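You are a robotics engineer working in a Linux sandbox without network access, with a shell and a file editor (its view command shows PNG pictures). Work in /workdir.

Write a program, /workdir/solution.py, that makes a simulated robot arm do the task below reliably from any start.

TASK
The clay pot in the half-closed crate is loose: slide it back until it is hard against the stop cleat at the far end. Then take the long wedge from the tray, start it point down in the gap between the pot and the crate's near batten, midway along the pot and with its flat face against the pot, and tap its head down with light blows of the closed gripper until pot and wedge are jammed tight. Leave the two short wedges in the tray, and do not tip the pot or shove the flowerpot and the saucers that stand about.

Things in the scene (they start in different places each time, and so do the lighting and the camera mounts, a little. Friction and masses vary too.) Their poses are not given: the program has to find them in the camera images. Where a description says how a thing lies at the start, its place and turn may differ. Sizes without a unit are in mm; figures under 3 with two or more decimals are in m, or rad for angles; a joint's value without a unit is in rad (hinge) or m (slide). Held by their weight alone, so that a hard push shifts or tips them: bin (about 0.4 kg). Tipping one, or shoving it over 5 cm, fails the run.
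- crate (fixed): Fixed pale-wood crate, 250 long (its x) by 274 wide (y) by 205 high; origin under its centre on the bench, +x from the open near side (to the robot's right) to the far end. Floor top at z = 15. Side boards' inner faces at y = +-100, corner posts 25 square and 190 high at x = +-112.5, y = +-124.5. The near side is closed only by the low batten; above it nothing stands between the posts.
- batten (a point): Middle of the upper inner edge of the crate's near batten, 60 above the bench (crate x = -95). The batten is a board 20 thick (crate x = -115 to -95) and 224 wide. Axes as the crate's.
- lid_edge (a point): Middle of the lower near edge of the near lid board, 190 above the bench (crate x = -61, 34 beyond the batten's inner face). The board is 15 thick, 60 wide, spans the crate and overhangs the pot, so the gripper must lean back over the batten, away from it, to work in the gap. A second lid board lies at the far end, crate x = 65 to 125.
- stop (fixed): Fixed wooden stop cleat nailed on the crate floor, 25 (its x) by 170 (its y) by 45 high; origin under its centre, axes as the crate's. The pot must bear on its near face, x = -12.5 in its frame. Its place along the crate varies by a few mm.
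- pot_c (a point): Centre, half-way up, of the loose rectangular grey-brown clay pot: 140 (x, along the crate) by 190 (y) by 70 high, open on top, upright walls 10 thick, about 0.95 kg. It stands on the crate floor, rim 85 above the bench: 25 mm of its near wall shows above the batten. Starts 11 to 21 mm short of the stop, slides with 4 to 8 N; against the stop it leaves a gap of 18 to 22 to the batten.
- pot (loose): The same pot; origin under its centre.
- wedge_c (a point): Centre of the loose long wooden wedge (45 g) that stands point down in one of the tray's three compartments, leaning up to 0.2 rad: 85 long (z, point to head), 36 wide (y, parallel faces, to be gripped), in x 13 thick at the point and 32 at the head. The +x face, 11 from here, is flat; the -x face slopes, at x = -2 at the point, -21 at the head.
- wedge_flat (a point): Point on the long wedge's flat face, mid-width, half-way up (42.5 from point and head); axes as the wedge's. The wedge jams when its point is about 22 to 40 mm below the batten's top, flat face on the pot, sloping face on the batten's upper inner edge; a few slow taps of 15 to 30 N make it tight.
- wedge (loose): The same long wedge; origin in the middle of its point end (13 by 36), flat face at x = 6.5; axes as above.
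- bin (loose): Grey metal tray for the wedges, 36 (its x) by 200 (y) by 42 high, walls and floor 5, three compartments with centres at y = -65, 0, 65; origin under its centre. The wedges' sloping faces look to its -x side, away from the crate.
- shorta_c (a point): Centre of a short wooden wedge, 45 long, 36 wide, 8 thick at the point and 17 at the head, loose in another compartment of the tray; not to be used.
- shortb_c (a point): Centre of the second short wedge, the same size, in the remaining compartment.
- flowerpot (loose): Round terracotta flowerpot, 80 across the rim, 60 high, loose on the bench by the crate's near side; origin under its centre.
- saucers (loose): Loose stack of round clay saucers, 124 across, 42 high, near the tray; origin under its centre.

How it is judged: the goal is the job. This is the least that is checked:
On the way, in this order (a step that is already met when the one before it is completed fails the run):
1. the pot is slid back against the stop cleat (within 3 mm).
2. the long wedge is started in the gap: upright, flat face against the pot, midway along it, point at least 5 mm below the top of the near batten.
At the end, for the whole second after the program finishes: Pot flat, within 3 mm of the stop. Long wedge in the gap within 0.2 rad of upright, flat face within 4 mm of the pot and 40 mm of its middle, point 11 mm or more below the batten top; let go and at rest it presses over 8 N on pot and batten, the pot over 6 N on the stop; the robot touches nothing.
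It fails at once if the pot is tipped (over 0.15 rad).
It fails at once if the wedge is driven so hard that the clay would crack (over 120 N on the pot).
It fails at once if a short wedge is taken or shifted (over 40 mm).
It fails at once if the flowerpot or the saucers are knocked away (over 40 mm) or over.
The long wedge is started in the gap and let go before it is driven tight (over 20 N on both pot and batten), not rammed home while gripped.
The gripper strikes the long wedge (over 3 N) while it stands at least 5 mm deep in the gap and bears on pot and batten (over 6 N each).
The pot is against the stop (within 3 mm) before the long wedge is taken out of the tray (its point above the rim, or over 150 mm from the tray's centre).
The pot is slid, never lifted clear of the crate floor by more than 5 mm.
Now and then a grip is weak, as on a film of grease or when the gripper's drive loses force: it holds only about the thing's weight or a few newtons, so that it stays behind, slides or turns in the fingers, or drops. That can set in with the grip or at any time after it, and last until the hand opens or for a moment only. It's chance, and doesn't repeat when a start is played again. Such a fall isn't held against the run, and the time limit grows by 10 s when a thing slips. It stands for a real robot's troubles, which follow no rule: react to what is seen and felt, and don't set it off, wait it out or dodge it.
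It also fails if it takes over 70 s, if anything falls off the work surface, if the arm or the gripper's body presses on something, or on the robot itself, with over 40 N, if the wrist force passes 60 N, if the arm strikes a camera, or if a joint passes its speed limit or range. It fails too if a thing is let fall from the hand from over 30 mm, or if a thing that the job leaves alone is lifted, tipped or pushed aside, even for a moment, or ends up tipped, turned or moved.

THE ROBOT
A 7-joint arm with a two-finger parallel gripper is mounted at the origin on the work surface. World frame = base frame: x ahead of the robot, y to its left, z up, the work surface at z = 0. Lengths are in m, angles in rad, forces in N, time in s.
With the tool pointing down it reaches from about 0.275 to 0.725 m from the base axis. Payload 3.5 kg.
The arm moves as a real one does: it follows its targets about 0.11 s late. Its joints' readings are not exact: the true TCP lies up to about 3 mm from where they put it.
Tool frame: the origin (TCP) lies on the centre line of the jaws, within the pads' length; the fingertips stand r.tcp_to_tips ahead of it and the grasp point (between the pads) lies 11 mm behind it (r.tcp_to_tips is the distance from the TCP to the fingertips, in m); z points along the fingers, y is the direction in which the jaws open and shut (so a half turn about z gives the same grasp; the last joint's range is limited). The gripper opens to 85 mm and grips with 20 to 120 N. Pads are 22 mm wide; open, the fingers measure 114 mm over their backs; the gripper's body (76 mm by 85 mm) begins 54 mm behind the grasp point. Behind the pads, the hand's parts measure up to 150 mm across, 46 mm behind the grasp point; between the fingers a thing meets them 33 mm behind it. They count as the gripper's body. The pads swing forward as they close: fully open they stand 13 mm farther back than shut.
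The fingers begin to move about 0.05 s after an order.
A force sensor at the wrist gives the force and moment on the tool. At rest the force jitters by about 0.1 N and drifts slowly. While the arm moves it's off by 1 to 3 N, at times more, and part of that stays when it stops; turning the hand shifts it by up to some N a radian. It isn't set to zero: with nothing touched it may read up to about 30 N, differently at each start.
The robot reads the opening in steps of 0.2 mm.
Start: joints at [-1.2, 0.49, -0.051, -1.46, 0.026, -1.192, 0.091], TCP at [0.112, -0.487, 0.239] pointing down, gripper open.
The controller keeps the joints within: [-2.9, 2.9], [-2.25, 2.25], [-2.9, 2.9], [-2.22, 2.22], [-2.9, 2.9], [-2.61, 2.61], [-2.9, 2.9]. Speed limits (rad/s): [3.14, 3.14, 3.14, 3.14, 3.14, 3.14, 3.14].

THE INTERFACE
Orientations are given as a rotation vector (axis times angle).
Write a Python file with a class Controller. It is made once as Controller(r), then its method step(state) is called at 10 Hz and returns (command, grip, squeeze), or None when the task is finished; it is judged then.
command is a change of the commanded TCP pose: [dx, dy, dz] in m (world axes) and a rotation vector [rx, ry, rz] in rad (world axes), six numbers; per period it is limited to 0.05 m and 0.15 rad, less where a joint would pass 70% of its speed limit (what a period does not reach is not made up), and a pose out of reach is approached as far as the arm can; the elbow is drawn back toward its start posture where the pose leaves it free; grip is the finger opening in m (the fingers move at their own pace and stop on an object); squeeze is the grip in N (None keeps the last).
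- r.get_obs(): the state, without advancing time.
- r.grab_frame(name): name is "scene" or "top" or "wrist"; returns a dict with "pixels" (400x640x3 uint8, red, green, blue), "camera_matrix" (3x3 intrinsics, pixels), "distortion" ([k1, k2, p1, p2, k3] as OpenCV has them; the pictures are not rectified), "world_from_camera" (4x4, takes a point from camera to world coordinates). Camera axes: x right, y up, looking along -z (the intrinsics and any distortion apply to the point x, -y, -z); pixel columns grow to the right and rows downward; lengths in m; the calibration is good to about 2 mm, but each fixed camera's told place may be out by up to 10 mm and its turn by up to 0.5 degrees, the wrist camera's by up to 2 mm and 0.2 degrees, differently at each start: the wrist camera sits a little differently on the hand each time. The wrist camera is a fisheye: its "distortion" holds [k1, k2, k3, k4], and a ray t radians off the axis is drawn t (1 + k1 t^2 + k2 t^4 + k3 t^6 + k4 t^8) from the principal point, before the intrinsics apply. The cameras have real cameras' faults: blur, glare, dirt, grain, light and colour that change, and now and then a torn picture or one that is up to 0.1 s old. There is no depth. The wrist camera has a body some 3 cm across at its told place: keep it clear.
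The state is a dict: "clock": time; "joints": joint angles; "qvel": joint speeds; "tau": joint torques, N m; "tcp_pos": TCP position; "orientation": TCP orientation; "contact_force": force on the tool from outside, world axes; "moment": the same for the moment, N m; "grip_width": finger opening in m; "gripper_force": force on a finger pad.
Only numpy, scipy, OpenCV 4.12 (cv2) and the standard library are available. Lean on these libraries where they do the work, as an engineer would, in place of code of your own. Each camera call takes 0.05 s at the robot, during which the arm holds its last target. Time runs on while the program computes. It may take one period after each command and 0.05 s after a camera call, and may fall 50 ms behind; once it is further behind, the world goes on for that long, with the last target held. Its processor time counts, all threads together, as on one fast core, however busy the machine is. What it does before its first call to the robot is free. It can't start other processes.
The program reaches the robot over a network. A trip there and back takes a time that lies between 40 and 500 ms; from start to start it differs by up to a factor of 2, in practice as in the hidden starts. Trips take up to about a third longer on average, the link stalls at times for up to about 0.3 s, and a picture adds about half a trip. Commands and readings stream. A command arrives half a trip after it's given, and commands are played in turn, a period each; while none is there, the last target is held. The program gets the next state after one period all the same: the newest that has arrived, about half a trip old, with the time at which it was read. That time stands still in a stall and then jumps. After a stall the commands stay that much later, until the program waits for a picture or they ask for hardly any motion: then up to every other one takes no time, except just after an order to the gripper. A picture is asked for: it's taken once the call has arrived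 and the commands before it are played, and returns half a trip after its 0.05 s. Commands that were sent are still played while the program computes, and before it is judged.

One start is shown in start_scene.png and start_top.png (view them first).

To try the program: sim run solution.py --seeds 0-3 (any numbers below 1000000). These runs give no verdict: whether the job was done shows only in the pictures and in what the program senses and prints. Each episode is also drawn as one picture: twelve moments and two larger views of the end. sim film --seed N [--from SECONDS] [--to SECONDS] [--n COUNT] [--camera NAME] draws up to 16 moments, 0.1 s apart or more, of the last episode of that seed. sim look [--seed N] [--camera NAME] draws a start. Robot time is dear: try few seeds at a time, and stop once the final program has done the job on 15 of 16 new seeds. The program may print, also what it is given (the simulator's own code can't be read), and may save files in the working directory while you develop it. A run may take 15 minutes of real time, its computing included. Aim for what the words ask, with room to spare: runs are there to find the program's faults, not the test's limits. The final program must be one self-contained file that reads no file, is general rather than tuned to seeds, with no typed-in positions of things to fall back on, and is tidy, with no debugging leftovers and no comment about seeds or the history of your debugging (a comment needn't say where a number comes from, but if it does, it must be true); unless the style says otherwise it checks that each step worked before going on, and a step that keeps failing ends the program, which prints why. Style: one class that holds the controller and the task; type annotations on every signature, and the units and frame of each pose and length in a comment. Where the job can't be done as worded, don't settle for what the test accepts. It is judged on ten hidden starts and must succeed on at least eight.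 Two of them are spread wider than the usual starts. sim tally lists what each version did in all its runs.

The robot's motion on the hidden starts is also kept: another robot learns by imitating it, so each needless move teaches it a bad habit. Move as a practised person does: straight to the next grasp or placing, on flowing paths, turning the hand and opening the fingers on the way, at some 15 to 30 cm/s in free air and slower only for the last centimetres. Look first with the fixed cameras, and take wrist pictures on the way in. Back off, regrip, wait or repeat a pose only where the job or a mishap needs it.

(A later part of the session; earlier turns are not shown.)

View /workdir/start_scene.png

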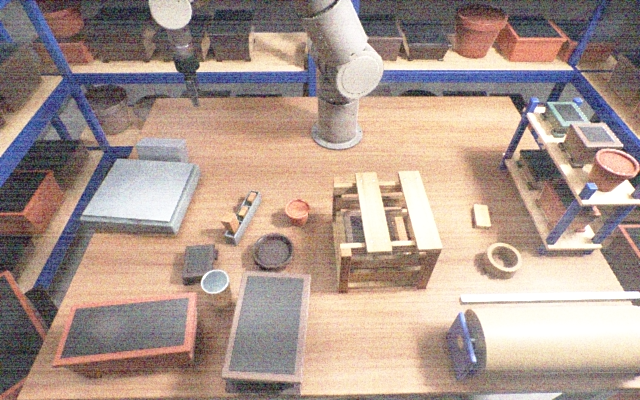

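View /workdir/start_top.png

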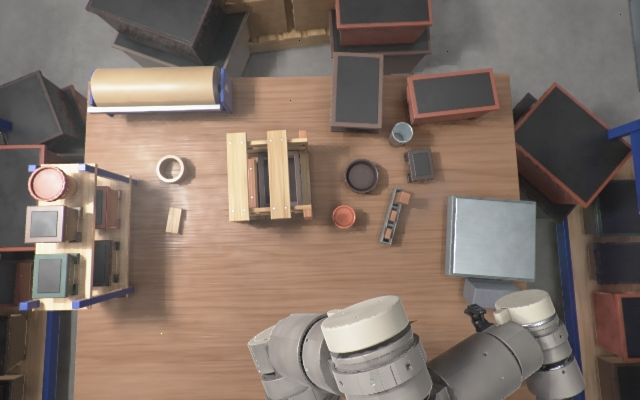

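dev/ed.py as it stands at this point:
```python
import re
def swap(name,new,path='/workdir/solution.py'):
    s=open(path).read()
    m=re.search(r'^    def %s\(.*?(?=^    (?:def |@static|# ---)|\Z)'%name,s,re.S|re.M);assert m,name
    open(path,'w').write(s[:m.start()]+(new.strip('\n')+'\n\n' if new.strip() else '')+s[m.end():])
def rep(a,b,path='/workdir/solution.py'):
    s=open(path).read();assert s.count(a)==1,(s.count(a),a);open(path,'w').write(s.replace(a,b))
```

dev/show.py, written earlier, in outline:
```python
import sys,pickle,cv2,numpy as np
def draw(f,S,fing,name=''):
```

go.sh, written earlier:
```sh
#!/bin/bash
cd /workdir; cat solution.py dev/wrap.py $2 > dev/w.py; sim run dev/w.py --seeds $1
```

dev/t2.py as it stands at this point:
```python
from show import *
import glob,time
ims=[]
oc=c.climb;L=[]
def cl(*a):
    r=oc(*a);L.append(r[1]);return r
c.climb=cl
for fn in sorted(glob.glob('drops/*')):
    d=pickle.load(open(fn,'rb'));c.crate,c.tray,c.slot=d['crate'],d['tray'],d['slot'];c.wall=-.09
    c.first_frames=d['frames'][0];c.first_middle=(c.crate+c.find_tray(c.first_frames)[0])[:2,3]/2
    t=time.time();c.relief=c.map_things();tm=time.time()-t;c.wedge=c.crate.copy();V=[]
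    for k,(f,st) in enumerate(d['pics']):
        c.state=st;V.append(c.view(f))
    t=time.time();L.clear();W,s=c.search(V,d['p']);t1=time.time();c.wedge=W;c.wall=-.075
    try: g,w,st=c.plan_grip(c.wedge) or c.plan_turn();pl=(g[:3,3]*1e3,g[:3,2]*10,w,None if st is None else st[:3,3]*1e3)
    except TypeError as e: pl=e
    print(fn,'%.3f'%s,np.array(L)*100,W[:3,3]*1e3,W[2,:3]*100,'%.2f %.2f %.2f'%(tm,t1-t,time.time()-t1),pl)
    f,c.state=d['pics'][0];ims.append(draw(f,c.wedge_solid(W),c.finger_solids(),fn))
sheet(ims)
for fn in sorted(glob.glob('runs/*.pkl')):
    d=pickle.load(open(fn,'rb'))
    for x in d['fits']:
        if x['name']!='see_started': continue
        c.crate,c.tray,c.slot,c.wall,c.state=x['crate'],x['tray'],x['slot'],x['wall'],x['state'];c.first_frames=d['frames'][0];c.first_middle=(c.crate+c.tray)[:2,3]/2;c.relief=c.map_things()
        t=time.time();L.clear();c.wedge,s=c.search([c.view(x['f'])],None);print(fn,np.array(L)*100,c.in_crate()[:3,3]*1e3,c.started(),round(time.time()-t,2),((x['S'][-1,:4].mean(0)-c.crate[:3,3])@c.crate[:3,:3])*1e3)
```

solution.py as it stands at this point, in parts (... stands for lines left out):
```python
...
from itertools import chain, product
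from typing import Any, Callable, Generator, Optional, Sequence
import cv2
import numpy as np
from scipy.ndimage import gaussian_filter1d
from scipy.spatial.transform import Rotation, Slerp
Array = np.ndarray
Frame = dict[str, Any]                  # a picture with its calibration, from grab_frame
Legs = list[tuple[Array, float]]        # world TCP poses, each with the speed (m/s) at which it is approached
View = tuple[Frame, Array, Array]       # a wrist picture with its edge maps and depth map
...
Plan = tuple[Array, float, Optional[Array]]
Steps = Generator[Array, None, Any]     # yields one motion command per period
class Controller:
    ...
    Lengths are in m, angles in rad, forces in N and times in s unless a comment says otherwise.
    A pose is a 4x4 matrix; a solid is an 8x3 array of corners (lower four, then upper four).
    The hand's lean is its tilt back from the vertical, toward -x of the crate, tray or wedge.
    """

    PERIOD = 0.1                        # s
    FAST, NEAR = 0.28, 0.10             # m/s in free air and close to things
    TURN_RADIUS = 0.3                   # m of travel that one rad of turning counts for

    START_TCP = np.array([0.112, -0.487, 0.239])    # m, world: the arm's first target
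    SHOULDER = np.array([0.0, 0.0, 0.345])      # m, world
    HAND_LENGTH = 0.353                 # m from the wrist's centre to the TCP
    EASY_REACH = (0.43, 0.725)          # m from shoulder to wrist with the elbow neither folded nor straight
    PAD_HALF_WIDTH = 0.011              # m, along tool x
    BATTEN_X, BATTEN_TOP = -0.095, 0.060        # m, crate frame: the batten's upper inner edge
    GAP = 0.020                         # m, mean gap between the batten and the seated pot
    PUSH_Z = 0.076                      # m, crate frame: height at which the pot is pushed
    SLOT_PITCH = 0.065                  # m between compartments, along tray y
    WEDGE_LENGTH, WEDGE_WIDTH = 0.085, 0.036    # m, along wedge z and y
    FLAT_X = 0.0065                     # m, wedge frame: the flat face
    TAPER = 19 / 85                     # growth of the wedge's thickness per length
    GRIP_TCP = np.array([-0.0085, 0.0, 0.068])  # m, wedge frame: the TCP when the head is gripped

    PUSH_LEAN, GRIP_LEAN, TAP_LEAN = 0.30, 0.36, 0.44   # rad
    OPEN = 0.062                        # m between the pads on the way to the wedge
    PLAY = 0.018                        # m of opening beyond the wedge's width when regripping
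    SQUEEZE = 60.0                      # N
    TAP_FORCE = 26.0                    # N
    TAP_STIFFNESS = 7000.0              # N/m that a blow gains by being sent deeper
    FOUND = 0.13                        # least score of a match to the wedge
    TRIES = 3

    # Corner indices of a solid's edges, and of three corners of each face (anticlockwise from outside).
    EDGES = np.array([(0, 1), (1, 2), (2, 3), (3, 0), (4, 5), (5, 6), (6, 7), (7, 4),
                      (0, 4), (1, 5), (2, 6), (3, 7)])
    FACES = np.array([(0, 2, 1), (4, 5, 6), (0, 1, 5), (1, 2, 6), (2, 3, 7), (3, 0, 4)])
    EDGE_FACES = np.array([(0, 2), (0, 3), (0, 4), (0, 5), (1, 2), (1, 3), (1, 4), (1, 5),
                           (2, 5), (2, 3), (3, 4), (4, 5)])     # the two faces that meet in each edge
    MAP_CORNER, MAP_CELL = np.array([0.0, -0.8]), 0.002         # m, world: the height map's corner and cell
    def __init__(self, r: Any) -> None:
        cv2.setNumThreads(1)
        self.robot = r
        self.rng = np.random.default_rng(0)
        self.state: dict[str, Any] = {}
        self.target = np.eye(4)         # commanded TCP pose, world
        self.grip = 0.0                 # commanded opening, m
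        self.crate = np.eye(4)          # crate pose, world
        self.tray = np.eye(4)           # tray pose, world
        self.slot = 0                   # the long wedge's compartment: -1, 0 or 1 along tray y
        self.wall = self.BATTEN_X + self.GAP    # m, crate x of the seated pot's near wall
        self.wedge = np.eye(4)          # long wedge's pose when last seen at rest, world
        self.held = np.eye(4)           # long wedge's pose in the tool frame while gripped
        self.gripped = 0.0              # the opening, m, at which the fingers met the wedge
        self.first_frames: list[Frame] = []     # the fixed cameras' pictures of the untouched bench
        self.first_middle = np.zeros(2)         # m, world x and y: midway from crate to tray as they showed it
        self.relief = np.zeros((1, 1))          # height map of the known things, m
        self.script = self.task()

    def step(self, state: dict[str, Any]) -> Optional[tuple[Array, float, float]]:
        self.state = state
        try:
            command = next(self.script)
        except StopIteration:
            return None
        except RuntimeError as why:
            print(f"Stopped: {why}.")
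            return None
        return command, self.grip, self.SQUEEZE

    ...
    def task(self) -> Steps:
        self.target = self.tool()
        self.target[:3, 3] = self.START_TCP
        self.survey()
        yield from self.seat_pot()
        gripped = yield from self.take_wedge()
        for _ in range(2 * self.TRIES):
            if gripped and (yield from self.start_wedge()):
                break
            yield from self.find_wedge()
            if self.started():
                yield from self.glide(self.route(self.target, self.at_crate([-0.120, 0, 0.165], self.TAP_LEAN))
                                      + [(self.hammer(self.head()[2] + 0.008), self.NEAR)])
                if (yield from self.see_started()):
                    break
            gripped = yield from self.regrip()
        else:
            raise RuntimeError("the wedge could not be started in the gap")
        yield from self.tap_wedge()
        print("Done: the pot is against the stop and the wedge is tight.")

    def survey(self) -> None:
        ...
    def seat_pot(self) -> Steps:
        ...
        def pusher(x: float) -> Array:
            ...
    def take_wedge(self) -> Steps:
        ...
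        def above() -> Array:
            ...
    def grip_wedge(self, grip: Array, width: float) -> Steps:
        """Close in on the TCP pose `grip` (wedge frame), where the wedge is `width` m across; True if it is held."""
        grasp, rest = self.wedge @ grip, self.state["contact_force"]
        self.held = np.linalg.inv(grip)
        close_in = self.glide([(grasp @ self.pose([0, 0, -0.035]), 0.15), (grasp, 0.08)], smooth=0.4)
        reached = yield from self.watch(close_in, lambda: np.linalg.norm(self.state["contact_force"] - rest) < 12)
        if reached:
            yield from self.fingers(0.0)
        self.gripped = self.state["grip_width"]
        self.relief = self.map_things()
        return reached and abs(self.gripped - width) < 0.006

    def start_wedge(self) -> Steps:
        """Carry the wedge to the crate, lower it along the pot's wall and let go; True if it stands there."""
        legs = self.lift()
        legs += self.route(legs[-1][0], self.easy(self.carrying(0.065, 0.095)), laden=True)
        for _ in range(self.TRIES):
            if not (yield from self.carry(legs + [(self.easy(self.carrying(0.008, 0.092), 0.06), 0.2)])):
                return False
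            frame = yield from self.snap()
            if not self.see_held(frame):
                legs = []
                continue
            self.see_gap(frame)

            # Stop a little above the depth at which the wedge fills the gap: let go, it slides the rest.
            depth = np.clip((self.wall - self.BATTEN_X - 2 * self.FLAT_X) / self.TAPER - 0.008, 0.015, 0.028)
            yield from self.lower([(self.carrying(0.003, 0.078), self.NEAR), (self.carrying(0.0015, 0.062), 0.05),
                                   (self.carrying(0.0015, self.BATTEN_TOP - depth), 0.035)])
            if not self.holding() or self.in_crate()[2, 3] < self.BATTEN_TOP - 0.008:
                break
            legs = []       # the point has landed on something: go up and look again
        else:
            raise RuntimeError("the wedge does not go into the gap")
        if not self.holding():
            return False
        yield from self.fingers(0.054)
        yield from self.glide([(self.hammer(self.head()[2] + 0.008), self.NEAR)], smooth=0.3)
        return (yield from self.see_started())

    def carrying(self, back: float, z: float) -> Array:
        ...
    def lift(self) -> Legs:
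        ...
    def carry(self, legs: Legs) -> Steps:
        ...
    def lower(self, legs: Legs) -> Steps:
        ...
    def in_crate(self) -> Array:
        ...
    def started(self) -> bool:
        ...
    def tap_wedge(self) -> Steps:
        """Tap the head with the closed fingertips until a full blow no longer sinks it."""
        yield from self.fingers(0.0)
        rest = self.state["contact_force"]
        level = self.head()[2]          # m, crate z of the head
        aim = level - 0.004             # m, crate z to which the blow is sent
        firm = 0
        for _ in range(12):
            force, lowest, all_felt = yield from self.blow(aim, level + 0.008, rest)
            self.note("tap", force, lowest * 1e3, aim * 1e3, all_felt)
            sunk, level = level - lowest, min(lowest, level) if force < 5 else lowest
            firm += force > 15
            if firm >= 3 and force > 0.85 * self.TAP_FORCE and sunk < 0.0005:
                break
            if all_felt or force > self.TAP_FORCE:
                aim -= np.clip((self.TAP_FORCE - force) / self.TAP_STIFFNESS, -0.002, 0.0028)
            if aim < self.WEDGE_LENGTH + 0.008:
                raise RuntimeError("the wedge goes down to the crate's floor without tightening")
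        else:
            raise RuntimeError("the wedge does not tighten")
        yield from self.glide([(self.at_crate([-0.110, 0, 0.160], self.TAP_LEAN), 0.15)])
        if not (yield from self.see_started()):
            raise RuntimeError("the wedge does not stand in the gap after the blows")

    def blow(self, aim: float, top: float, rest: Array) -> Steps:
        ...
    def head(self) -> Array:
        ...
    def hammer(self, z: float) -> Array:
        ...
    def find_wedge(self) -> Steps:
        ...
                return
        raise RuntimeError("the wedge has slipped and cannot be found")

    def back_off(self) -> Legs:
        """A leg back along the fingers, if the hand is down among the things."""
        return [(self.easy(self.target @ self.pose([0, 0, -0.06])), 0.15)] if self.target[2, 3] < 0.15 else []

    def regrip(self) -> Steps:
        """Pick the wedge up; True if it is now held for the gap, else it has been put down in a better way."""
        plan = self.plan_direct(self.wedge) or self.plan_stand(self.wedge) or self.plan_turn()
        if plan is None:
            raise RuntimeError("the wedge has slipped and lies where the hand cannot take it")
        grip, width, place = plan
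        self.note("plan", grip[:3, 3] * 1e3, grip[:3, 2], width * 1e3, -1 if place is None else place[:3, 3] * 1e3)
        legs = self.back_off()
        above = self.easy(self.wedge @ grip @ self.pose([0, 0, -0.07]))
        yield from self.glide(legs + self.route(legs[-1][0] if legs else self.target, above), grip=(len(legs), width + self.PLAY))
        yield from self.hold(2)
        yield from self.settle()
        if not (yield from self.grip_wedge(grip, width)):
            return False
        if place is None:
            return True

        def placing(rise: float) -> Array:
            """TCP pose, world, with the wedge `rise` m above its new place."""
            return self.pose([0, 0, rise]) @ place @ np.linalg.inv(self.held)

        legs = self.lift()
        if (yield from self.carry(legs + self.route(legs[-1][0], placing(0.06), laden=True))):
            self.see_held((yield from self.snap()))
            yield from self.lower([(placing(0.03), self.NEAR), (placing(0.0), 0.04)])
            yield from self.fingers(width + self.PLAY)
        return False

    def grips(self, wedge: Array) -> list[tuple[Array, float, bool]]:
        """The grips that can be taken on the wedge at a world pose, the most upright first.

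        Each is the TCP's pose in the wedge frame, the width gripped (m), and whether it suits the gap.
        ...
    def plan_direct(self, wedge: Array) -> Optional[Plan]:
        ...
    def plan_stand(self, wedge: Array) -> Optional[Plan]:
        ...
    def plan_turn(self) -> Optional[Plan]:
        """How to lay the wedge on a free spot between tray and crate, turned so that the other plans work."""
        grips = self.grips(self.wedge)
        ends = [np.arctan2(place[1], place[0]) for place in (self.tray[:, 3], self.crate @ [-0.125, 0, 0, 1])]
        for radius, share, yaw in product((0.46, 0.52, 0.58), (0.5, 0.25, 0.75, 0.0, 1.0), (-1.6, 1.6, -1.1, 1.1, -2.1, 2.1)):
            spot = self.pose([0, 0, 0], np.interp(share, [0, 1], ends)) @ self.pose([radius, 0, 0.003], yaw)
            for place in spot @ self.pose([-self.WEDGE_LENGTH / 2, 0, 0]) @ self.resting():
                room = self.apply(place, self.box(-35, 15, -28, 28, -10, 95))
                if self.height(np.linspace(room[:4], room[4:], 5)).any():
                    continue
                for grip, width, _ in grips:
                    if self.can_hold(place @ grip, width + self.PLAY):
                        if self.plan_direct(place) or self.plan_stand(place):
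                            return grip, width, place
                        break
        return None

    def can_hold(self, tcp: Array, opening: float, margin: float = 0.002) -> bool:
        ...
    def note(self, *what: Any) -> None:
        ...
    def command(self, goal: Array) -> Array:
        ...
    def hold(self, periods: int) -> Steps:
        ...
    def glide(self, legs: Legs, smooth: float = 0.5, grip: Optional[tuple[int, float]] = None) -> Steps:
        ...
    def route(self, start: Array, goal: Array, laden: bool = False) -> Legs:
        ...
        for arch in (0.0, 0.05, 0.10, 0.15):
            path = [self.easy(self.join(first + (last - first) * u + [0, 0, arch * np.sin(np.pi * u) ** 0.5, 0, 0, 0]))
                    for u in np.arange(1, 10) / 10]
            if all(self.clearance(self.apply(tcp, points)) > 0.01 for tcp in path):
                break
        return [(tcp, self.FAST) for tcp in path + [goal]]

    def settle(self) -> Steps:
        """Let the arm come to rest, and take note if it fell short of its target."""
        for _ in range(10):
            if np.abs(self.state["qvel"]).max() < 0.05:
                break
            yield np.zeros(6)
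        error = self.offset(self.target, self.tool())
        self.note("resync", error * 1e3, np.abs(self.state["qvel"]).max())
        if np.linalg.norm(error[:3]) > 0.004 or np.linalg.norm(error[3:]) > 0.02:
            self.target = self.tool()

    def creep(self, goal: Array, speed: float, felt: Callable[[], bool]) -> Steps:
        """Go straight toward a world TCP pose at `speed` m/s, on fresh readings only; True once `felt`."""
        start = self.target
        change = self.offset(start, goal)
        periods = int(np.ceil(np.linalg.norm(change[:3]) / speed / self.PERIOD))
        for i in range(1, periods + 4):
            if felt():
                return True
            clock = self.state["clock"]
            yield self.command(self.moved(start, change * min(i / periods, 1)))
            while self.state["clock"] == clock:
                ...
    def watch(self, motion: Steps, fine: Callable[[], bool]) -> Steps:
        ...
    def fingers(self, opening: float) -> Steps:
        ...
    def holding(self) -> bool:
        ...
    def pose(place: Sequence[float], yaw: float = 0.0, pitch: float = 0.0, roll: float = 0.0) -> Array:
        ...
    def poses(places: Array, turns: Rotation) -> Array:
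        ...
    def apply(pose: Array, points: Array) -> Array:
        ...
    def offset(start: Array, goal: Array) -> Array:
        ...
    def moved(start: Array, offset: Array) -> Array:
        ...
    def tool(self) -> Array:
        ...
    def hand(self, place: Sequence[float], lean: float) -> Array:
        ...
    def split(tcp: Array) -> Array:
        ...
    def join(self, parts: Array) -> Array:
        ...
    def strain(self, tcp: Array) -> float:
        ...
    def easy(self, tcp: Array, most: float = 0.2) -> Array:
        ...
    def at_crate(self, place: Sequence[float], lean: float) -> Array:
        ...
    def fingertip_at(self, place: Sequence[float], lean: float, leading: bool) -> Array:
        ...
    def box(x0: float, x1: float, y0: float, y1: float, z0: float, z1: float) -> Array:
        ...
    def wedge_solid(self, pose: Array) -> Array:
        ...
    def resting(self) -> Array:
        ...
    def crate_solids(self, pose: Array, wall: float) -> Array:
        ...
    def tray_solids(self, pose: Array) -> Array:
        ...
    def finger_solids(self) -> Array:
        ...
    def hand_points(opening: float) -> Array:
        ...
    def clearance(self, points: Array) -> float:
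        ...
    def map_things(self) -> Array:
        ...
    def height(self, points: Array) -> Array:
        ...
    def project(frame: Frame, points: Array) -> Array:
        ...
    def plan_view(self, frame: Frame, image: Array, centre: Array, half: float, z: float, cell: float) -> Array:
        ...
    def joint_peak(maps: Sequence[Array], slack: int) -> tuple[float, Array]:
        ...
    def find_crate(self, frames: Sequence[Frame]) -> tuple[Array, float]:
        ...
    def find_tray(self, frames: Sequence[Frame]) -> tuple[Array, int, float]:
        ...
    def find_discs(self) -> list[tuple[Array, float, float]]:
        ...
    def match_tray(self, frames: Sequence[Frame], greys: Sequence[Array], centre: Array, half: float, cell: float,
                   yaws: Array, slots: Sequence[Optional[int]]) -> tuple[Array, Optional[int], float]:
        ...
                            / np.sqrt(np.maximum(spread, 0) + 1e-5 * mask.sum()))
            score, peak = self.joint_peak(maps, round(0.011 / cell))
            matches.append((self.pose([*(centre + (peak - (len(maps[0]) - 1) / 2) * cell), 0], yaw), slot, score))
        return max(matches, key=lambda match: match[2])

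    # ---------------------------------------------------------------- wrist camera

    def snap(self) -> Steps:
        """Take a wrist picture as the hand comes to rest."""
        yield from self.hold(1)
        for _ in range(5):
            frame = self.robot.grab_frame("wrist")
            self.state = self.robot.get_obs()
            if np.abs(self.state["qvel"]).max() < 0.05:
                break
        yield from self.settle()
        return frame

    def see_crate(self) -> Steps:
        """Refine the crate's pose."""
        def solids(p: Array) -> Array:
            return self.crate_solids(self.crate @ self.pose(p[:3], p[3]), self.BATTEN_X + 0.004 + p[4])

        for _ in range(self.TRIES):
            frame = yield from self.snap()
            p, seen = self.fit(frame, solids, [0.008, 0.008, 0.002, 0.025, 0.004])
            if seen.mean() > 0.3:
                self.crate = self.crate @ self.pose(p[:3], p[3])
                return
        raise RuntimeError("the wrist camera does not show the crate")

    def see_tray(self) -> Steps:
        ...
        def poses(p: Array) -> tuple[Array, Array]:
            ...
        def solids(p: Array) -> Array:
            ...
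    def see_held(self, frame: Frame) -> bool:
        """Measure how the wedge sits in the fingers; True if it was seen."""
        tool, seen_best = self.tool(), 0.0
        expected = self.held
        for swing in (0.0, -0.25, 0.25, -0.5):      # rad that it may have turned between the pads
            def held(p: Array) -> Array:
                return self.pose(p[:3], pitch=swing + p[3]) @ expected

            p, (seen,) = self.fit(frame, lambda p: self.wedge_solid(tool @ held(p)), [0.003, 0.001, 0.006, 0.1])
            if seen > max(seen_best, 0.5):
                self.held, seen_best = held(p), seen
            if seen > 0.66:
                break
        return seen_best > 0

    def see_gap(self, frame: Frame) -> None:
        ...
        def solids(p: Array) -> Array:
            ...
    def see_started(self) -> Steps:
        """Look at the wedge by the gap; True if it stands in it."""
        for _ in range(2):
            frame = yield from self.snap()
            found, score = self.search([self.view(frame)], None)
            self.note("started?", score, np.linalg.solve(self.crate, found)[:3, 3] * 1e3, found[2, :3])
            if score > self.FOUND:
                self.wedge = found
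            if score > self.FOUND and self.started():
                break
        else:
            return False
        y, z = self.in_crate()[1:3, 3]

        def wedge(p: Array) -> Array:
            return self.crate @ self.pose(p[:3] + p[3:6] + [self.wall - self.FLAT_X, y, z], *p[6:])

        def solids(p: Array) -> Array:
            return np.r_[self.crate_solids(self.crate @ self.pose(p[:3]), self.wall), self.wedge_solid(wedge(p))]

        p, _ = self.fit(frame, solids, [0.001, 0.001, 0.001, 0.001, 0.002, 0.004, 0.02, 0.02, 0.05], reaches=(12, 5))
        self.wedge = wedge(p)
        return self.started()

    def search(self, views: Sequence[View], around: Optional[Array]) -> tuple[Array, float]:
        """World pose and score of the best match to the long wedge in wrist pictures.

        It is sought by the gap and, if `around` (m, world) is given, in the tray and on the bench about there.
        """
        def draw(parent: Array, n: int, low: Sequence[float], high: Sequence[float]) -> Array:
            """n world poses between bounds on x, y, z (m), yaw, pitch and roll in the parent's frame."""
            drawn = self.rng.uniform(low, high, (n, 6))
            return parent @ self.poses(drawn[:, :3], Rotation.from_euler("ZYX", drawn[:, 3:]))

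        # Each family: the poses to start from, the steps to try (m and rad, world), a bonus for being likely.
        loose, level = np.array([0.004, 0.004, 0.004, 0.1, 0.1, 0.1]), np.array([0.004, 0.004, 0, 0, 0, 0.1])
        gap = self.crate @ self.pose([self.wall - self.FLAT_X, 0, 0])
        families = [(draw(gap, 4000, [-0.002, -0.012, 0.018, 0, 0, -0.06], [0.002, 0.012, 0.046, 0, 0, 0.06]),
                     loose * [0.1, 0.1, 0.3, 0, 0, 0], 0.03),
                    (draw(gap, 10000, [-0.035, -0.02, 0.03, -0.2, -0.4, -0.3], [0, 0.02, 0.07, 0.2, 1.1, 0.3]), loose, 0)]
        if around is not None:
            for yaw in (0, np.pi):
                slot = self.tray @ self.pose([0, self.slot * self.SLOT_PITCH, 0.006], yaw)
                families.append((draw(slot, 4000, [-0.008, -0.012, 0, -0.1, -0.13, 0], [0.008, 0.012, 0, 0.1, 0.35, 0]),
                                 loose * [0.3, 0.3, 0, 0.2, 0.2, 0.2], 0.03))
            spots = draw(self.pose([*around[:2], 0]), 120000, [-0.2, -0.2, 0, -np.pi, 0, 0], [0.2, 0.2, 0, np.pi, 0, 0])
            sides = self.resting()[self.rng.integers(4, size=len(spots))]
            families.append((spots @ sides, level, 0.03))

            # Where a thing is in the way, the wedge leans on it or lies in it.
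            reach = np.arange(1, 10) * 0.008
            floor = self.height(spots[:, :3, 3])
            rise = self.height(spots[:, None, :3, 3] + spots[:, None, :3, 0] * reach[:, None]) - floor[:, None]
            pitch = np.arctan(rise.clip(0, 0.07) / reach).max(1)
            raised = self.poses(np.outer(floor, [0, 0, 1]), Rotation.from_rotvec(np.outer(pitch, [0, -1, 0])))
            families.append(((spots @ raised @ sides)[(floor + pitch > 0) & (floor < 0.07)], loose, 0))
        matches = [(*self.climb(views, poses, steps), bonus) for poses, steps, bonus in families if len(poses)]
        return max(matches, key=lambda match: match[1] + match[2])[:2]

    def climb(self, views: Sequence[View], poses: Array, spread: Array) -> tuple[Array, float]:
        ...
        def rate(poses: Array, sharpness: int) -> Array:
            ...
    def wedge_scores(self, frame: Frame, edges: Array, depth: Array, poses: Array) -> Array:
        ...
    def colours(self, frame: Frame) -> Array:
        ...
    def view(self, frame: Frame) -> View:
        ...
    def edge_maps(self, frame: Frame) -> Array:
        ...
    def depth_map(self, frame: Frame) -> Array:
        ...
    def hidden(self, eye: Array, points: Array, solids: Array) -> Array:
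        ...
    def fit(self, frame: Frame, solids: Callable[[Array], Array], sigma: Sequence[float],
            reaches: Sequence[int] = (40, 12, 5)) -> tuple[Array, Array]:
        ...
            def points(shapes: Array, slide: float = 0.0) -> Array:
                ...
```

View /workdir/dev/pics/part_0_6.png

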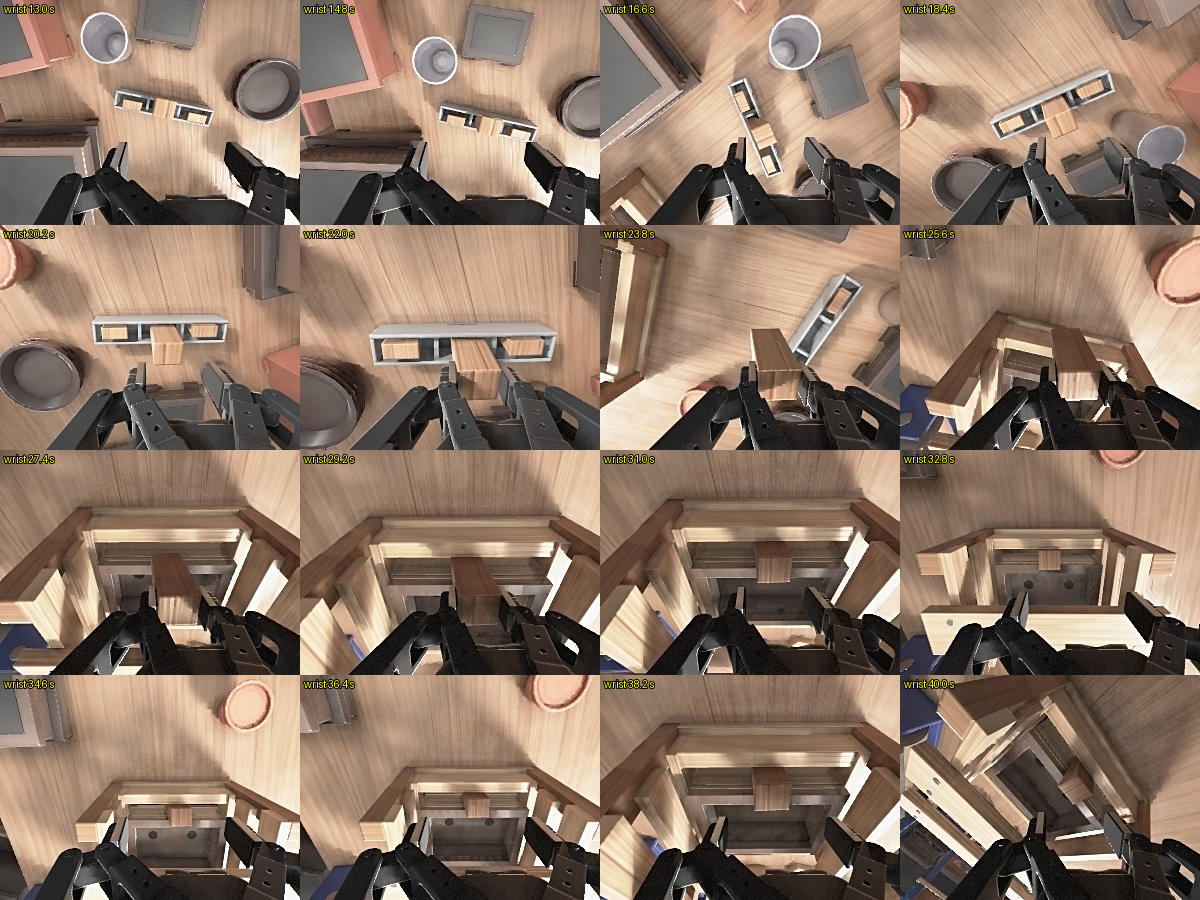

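```bash
cd /workdir/dev; rm -rf pics; cat > p8.py <<'E'
from ed import *
s=open('/workdir/solution.py').read()
a=s.index("        # Each family: the poses");b=s.index("            spots = draw(")
open('/workdir/solution.py','w').write(s[:a]+'''        # Each family: the poses to start from, the steps to try (m and rad, world), a bonus for being likely.
        small = np.array([0.0004, 0.0004, 0.0008, 0, 0, 0])
        level, loose = np.array([0.004, 0.004, 0, 0, 0, 0.1]), np.array([0.004, 0.004, 0.004, 0.1, 0.1, 0.1])
        gap = self.crate @ self.pose([self.wall - self.FLAT_X, 0, 0])
        upright = draw(gap, 4000, [-0.002, -0.012, 0.018, 0, 0, -0.06], [0.002, 0.012, 0.046, 0, 0, 0.06])
        askew = draw(gap, 4000, [-0.001, -0.03, 0.025, 0, 0, -0.7], [0.001, 0.03, 0.05, 0, 0, 0.7])
        on_batten = draw(self.crate, 2000, [-0.112, -0.015, 0.06, -0.15, 0, 0], [-0.094, 0.015, 0.06, 0.15, 0, 0])
        on_rim = draw(self.pose([0, 0, 0]), 20000, [-self.FLAT_X, 0, -0.05, 0, 0, 0], [-self.FLAT_X, 0, -0.022, 0, 0, 0])
        on_rim = draw(self.pose([self.wall, 0, 0.085]), 20000, [0, -0.015, 0, -0.1, 0.1, -0.1], [0, 0.015, 0, 0.1, 0.9, 0.1]) @ on_rim
        off_batten = np.linalg.norm((on_rim[:, [0, 2], 3] - [self.BATTEN_X, self.BATTEN_TOP]).clip(0), axis=1)
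        on_rim = self.crate @ on_rim[(off_batten > 0) & (off_batten < 0.007)]
        families = [(upright, small, 0.025), (np.r_[askew, on_batten, on_rim], small, 0)]
        if around is not None:
            turned = self.wedge[:3, 0] @ self.tray[:3, 0] < 0       # it falls back the way round it was held
            slot = self.tray @ self.pose([0, self.slot * self.SLOT_PITCH, 0.006], np.pi * turned)
            families.append((draw(slot, 4000, [-0.008, -0.012, 0, -0.1, -0.13, 0], [0.008, 0.012, 0, 0.1, 0.35, 0]),
                             loose * [0.3, 0.3, 0, 0.2, 0.2, 0.2], 0.03))
'''+s[b:])
rep("120000","100000")
rep("TURN_RADIUS = 0.3 ","TURN_RADIUS = 0.22")
rep('''    SQUEEZE = 60.0                      # N
''','''    FIST, PINCH = 60.0, 20.0            # N; pinched lightly, a wedge that meets something gives way in the fingers
''')
rep("command, self.grip, self.SQUEEZE","command, self.grip, self.squeeze")
rep('''        self.crate = np.eye(4) ''','''        self.squeeze = self.FIST        # N
        self.crate = np.eye(4) ''')
rep('''        self.held = np.linalg.inv(grip)
''','''        self.held, self.squeeze = np.linalg.inv(grip), self.PINCH
''')
rep('''sinks it."""
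''','''sinks it."""
        self.squeeze = self.FIST
''')
rep('''            frame = yield from self.snap()
            if not self.see_held(frame):
                legs = []
                continue
            self.see_gap(frame)
''','''            for _ in range(2):
                frame = yield from self.snap()
                if self.see_held(frame):
                    break
            self.see_gap(frame)
''')
rep('''(self.carrying(0.003, 0.078), self.NEAR), (self.carrying(0.0015, 0.062), 0.05),
                                   (self.carrying(0.0015, self.BATTEN_TOP - depth), 0.035)])''','''(self.carrying(0.0015, self.BATTEN_TOP + 0.008), 0.08),
                                   (self.carrying(0.0015, self.BATTEN_TOP - depth), 0.03)])''')
rep("if not self.holding() or self.in_crate()[2, 3] < self.BATTEN_TOP - 0.008:","if not self.holding() or self.in_crate()[2, 3] < self.BATTEN_TOP - 0.012:")
rep("if seen > max(seen_best, 0.5):","if seen > max(seen_best, 0.54):")
swap('settle','''
    def settle(self) -> Steps:
        """Wait until the hand is at its target or stands still; in that case the target is moved to the hand."""
        for _ in range(10):
            before = self.state
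            if self.arrived():
                return
            yield np.zeros(6)
            if self.state["clock"] > before["clock"] and np.linalg.norm(self.state["tcp_pos"] - before["tcp_pos"]) < 5e-4:
                break
        self.note("RESYNC", self.offset(self.target, self.tool()) * 1e3)
        self.target = self.tool()

    def arrived(self) -> bool:
        error = self.offset(self.target, self.tool())
        return bool(np.linalg.norm(error[:3]) < 0.004 and np.linalg.norm(error[3:]) < 0.02)
''')
swap('snap','''
    def snap(self) -> Steps:
        """Take a wrist picture as the hand comes to rest."""
        yield from self.hold(1)
        frame, self.state = self.robot.grab_frame("wrist"), self.robot.get_obs()
        if not self.arrived():
            yield from self.settle()
            frame, self.state = self.robot.grab_frame("wrist"), self.robot.get_obs()
        return frame
''')
rep('''            yield from self.fingers(width + self.PLAY)
        return False
''','''            yield from self.fingers(width + self.PLAY)
            if place[2, 2] < 0.5 and np.linalg.norm((self.wedge - place)[:3, 3]) < 0.005 and not again:
                self.wedge = self.pose([0, 0, -place[2, 3]]) @ place @ self.pose([0, 0, 0])
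                self.wedge[2, 3] = place[2, 3] - 0.003
                return (yield from self.regrip(again=True))
        return False
''')
rep('''                self.wedge = self.pose([0, 0, -place[2, 3]]) @ place @ self.pose([0, 0, 0])
                self.wedge[2, 3] = place[2, 3] - 0.003
''','''                self.wedge = self.pose([0, 0, -self.SET_DOWN]) @ place      # laid on the bench, it stays put
''')
rep("def regrip(self)","def regrip(self, again: bool = False)")
rep("self.pose([radius, 0, 0.003], yaw)","self.pose([radius, 0, self.SET_DOWN], yaw)")
rep("    FIST,","    SET_DOWN = 0.003                    # m above the bench at which the wedge is laid down\n    FIST,")
rep("on_rim = draw(self.pose([0, 0, 0]),","on_rim = draw(np.eye(4),")
E
python3 p8.py; cat > t4.py <<'E'
from show import *
import glob,time
oc=c.climb;L=[]
def cl(*a):
    r=oc(*a);L.append(r[1]);return r
c.climb=cl
of=c.fit
def run(g):
    try:
        while True: next(g)
    except StopIteration as e: return e.value
for fn in sorted(glob.glob('runs/*.pkl')):
    d=pickle.load(open(fn,'rb'))
    for x in d['fits']:
        if x['name'] not in('see_started','see_tray'): continue
        c.crate,c.tray,c.slot,c.wall,c.state=x['crate'],x['tray'],x['slot'],x['wall'],x['state']
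        if x['name']=='see_tray':
            S=[]
            def ff(*a,**k):
                p,s=of(*a,**k);S.append(s[2]);return p,s*0
            def sn():
                return x['f'];yield
            c.fit=ff;c.snap=sn;run(c.see_tray());c.fit=of;print(fn,'TRAY',np.array(S)*100);continue
        c.first_frames=d['frames'][0];c.first_middle=(c.crate+c.tray)[:2,3]/2;c.relief=c.map_things()
        t=time.time();L.clear();c.wedge,s=c.search([c.view(x['f'])],None);print(fn,np.array(L)*100,c.in_crate()[:3,3]*1e3,c.started(),round(time.time()-t,2),((x['S'][-1,:4].mean(0)-c.crate[:3,3])@c.crate[:3,:3])*1e3)
E
OMP_NUM_THREADS=1 python3 t4.py;  ./go.sh 5-6 dev/st2.py | grep -vE "see_gap|see_crate|gap"
```

```text
runs/482_224.pkl TRAY [71.6 46.1 43.5]
runs/487_56.pkl TRAY [60.8 31.9 34.3]
runs/500_57.pkl TRAY [68.2 53.4 37.5]
runs/500_57.pkl [19.3 18.8] [-83.5   1.   36.4] True 0.18 [-84.6   0.6  36.2]
runs/500_57.pkl [19.1 18.5] [-83.9   1.9  35.1] True 0.16 [-83.6   0.9  33.3]
runs/509_55.pkl TRAY [74.1 48.4 45.5]
runs/518_101.pkl TRAY [70.6 37.2 37.8]
runs/518_101.pkl [18.8 19. ] [-80.6  -0.2  29. ] True 0.16 [-81.4  -1.1  29.4]
runs/518_101.pkl [16.5 17.4] [-80.6   1.7  27.7] True 0.15 [-80.2  -0.1  26. ]
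runs/524_234.pkl TRAY [67.8 50.1 43.6]
runs/524_234.pkl [19.4 14.4] [-80.7   3.1  22.1] True 0.15 [-78.2   2.3  20.9]
runs/524_234.pkl [19.5 13.2] [-81.5   2.8  20.4] True 0.16 [-79.4   1.5  18.2]
runs/538_231.pkl TRAY [67.2 40.  31.4]
runs/553_189.pkl TRAY [74.1 44.3 40.7]
runs/553_189.pkl [18.4 18.6] [-79.8   1.9  25.3] True 0.19 [-81.    0.8  25.5]
runs/553_189.pkl [19.7 19.5] [-81.8   2.8  24. ] True 0.17 [-81.3   1.3  23.2]
runs/563_122.pkl TRAY [72.6 47.3 37.2]
runs/563_122.pkl [19.2 19.1] [-81.2   3.2  27.3] True 0.15 [-80.7   0.2  26.3]
runs/563_122.pkl [18.8 17. ] [-79.5   3.1  23. ] True 0.16 [-81.    0.3  26.3]
runs/568_123.pkl TRAY [66.3 43.7 39.5]
runs/586_137.pkl TRAY [71.9 59.8 36.5]
runs/602_211.pkl TRAY [76.3 38.8 37. ]
runs/602_211.pkl [18.2 19.1] [-82.9   1.8  32.5] True 0.19 [-82.1   1.5  32.9]
runs/602_211.pkl [17.6 17.3] [-81.9   1.5  29.2] True 0.17 [-82.    2.1  29. ]
runs/629_214.pkl TRAY [76.3 50.2 38.6]
runs/649_101.pkl TRAY [68.6 30.1 37.4]
runs/649_101.pkl [19.5 19.6] [-82.1   1.9  35.7] True 0.16 [-82.7   1.2  35.8]
runs/649_101.pkl [18.3 18. ] [-81.6   1.9  30.8] True 0.16 [-82.4   1.1  33.2]
runs/669_87.pkl TRAY [65.  39.9 38. ]
runs/669_87.pkl [19.4 19.4] [-81.6   0.5  25.9] True 0.16 [-80.9   1.1  25.1]
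runs/669_87.pkl [18.4 17.5] [-81.3   1.1  24.9] True 0.16 [-80.4   0.3  23.4]
runs/672_78.pkl TRAY [70.8 50.1 40.5]
runs/672_78.pkl [18.8 18.6] [-82.6  -0.1  27.8] True 0.17 [-81.3   0.6  26.1]
runs/672_78.pkl [19.4 19.4] [-81.5  -1.1  24.9] True 0.16 [-81.5  -0.1  25.6]
seed 5: ran (38.33 s, 2.63 s of it while the program computed)
  peaks (forces smoothed over 0.04 s; joint_speed as a share of its limit): {'wrist_N': 45.85, 'joint_speed': 0.54}
  printed:
    tag 538_231 crate yaw -0.15 tray [ 0.51 -0.23] 0.00 -1
    8.9 see_tray [ 2.95  1.03 -1.92 26.5   0.58  1.84  8.95 -7.9 ] [0.74 0.52 0.68]
    13.3 see_held [  0.98  -0.95  -3.04 -24.72] [0.77]
    15.7 started? 0.12 [-83.29  11.57  48.02] [ 0.   -0.61  0.79]
    16.1 started? 0.12 [-83.07  23.73  47.96] [ 0.  -0.6  0.8]
    18.9 search 0.19 [516.08 109.51   6.5 ] [-1.  0.  0.]
    18.9 plan [-10.11   0.    64.34] [ 0.72  0.   -0.7 ] 36.0 -1.0
    29.1 see_held [ -0.56  -0.13  -5.03 102.84] [0.73]
    32.5 started? 0.16 [-85.94  -0.37  36.55] [0.   0.01 1.  ]
    32.5 see_started [-1.87  0.61  0.31  0.28 -0.76 -2.24 28.09 -8.22 -1.97] [0.42 0.45 0.46 0.5  0.55 0.56]
    34.2 tap 22.73 117.65 115.55 1.0
    35.0 tap 24.8 117.43 115.09 1.0
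    35.8 tap 25.72 117.36 114.91 1.0
    36.8 started? 0.19 [-83.96   0.27  28.53] [0.   0.02 1.  ]
    36.8 see_started [-1.23  0.41 -0.74  0.21 -0.25  1.39 10.16  1.72 23.9 ] [0.4  0.47 0.46 0.57 0.46 0.59]
    Done: the pot is against the stop and the wedge is tight.
seed 6: ran (30.87 s, 2.61 s of it while the program computed)
  peaks (forces smoothed over 0.04 s; joint_speed as a share of its limit): {'wrist_N': 24.23, 'joint_speed': 0.29}
  printed:
    tag 568_123 crate yaw -0.10 tray [ 0.61 -0.29] -0.30 0
    8.8 see_tray [ 2.43  3.22  0.57  6.96 -0.5  -1.77 -2.54  5.45] [0.6  0.46 0.65]
    13.5 search 0.21 [ 605.71 -284.79    6.63] [0.07 0.   1.  ]
    13.5 plan [-8.62  0.   67.71] [ 0.35  0.   -0.94] 36.0 -1.0
    20.5 see_held [-1.14 -0.25 -0.13  3.69] [0.59]
    20.5 see_held [ -1.38  -0.36  -0.7  227.9 ] [0.58]
    20.5 see_held [  -1.     -0.39   -0.71 -247.66] [0.61]
    20.5 see_held [-2.24 -0.34 -0.14 12.32] [0.43]
    23.5 started? 0.16 [-80.12   1.4   17.97] [0.   0.01 1.  ]
    23.5 see_started [ 0.09 -0.24 -0.1   0.19  0.08  0.9  -3.2  -5.87  6.48] [0.36 0.49 0.53 0.42 0.57 0.54]
    25.4 tap 6.44 100.3 99.72 1.0
    26.4 tap 21.95 98.98 96.92 1.0
    27.3 tap 24.36 98.75 96.35 1.0
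    28.2 tap 26.72 98.65 96.11 1.0
    29.3 started? 0.17 [-79.38   2.45  17.49] [0.   0.02 1.  ]
    29.3 see_started [-0.07 -0.06  0.33  0.26 -0.27 -0.59 14.88  7.29 13.54] [0.4  0.51 0.56 0.5  0.59 0.57]
    Done: the pot is against the stop and the wedge is tight.
seed 5 drawn, picture: /workdir/pics/film_44_5.png
seed 6 drawn, picture: /workdir/pics/film_44_6.png
2 run
```

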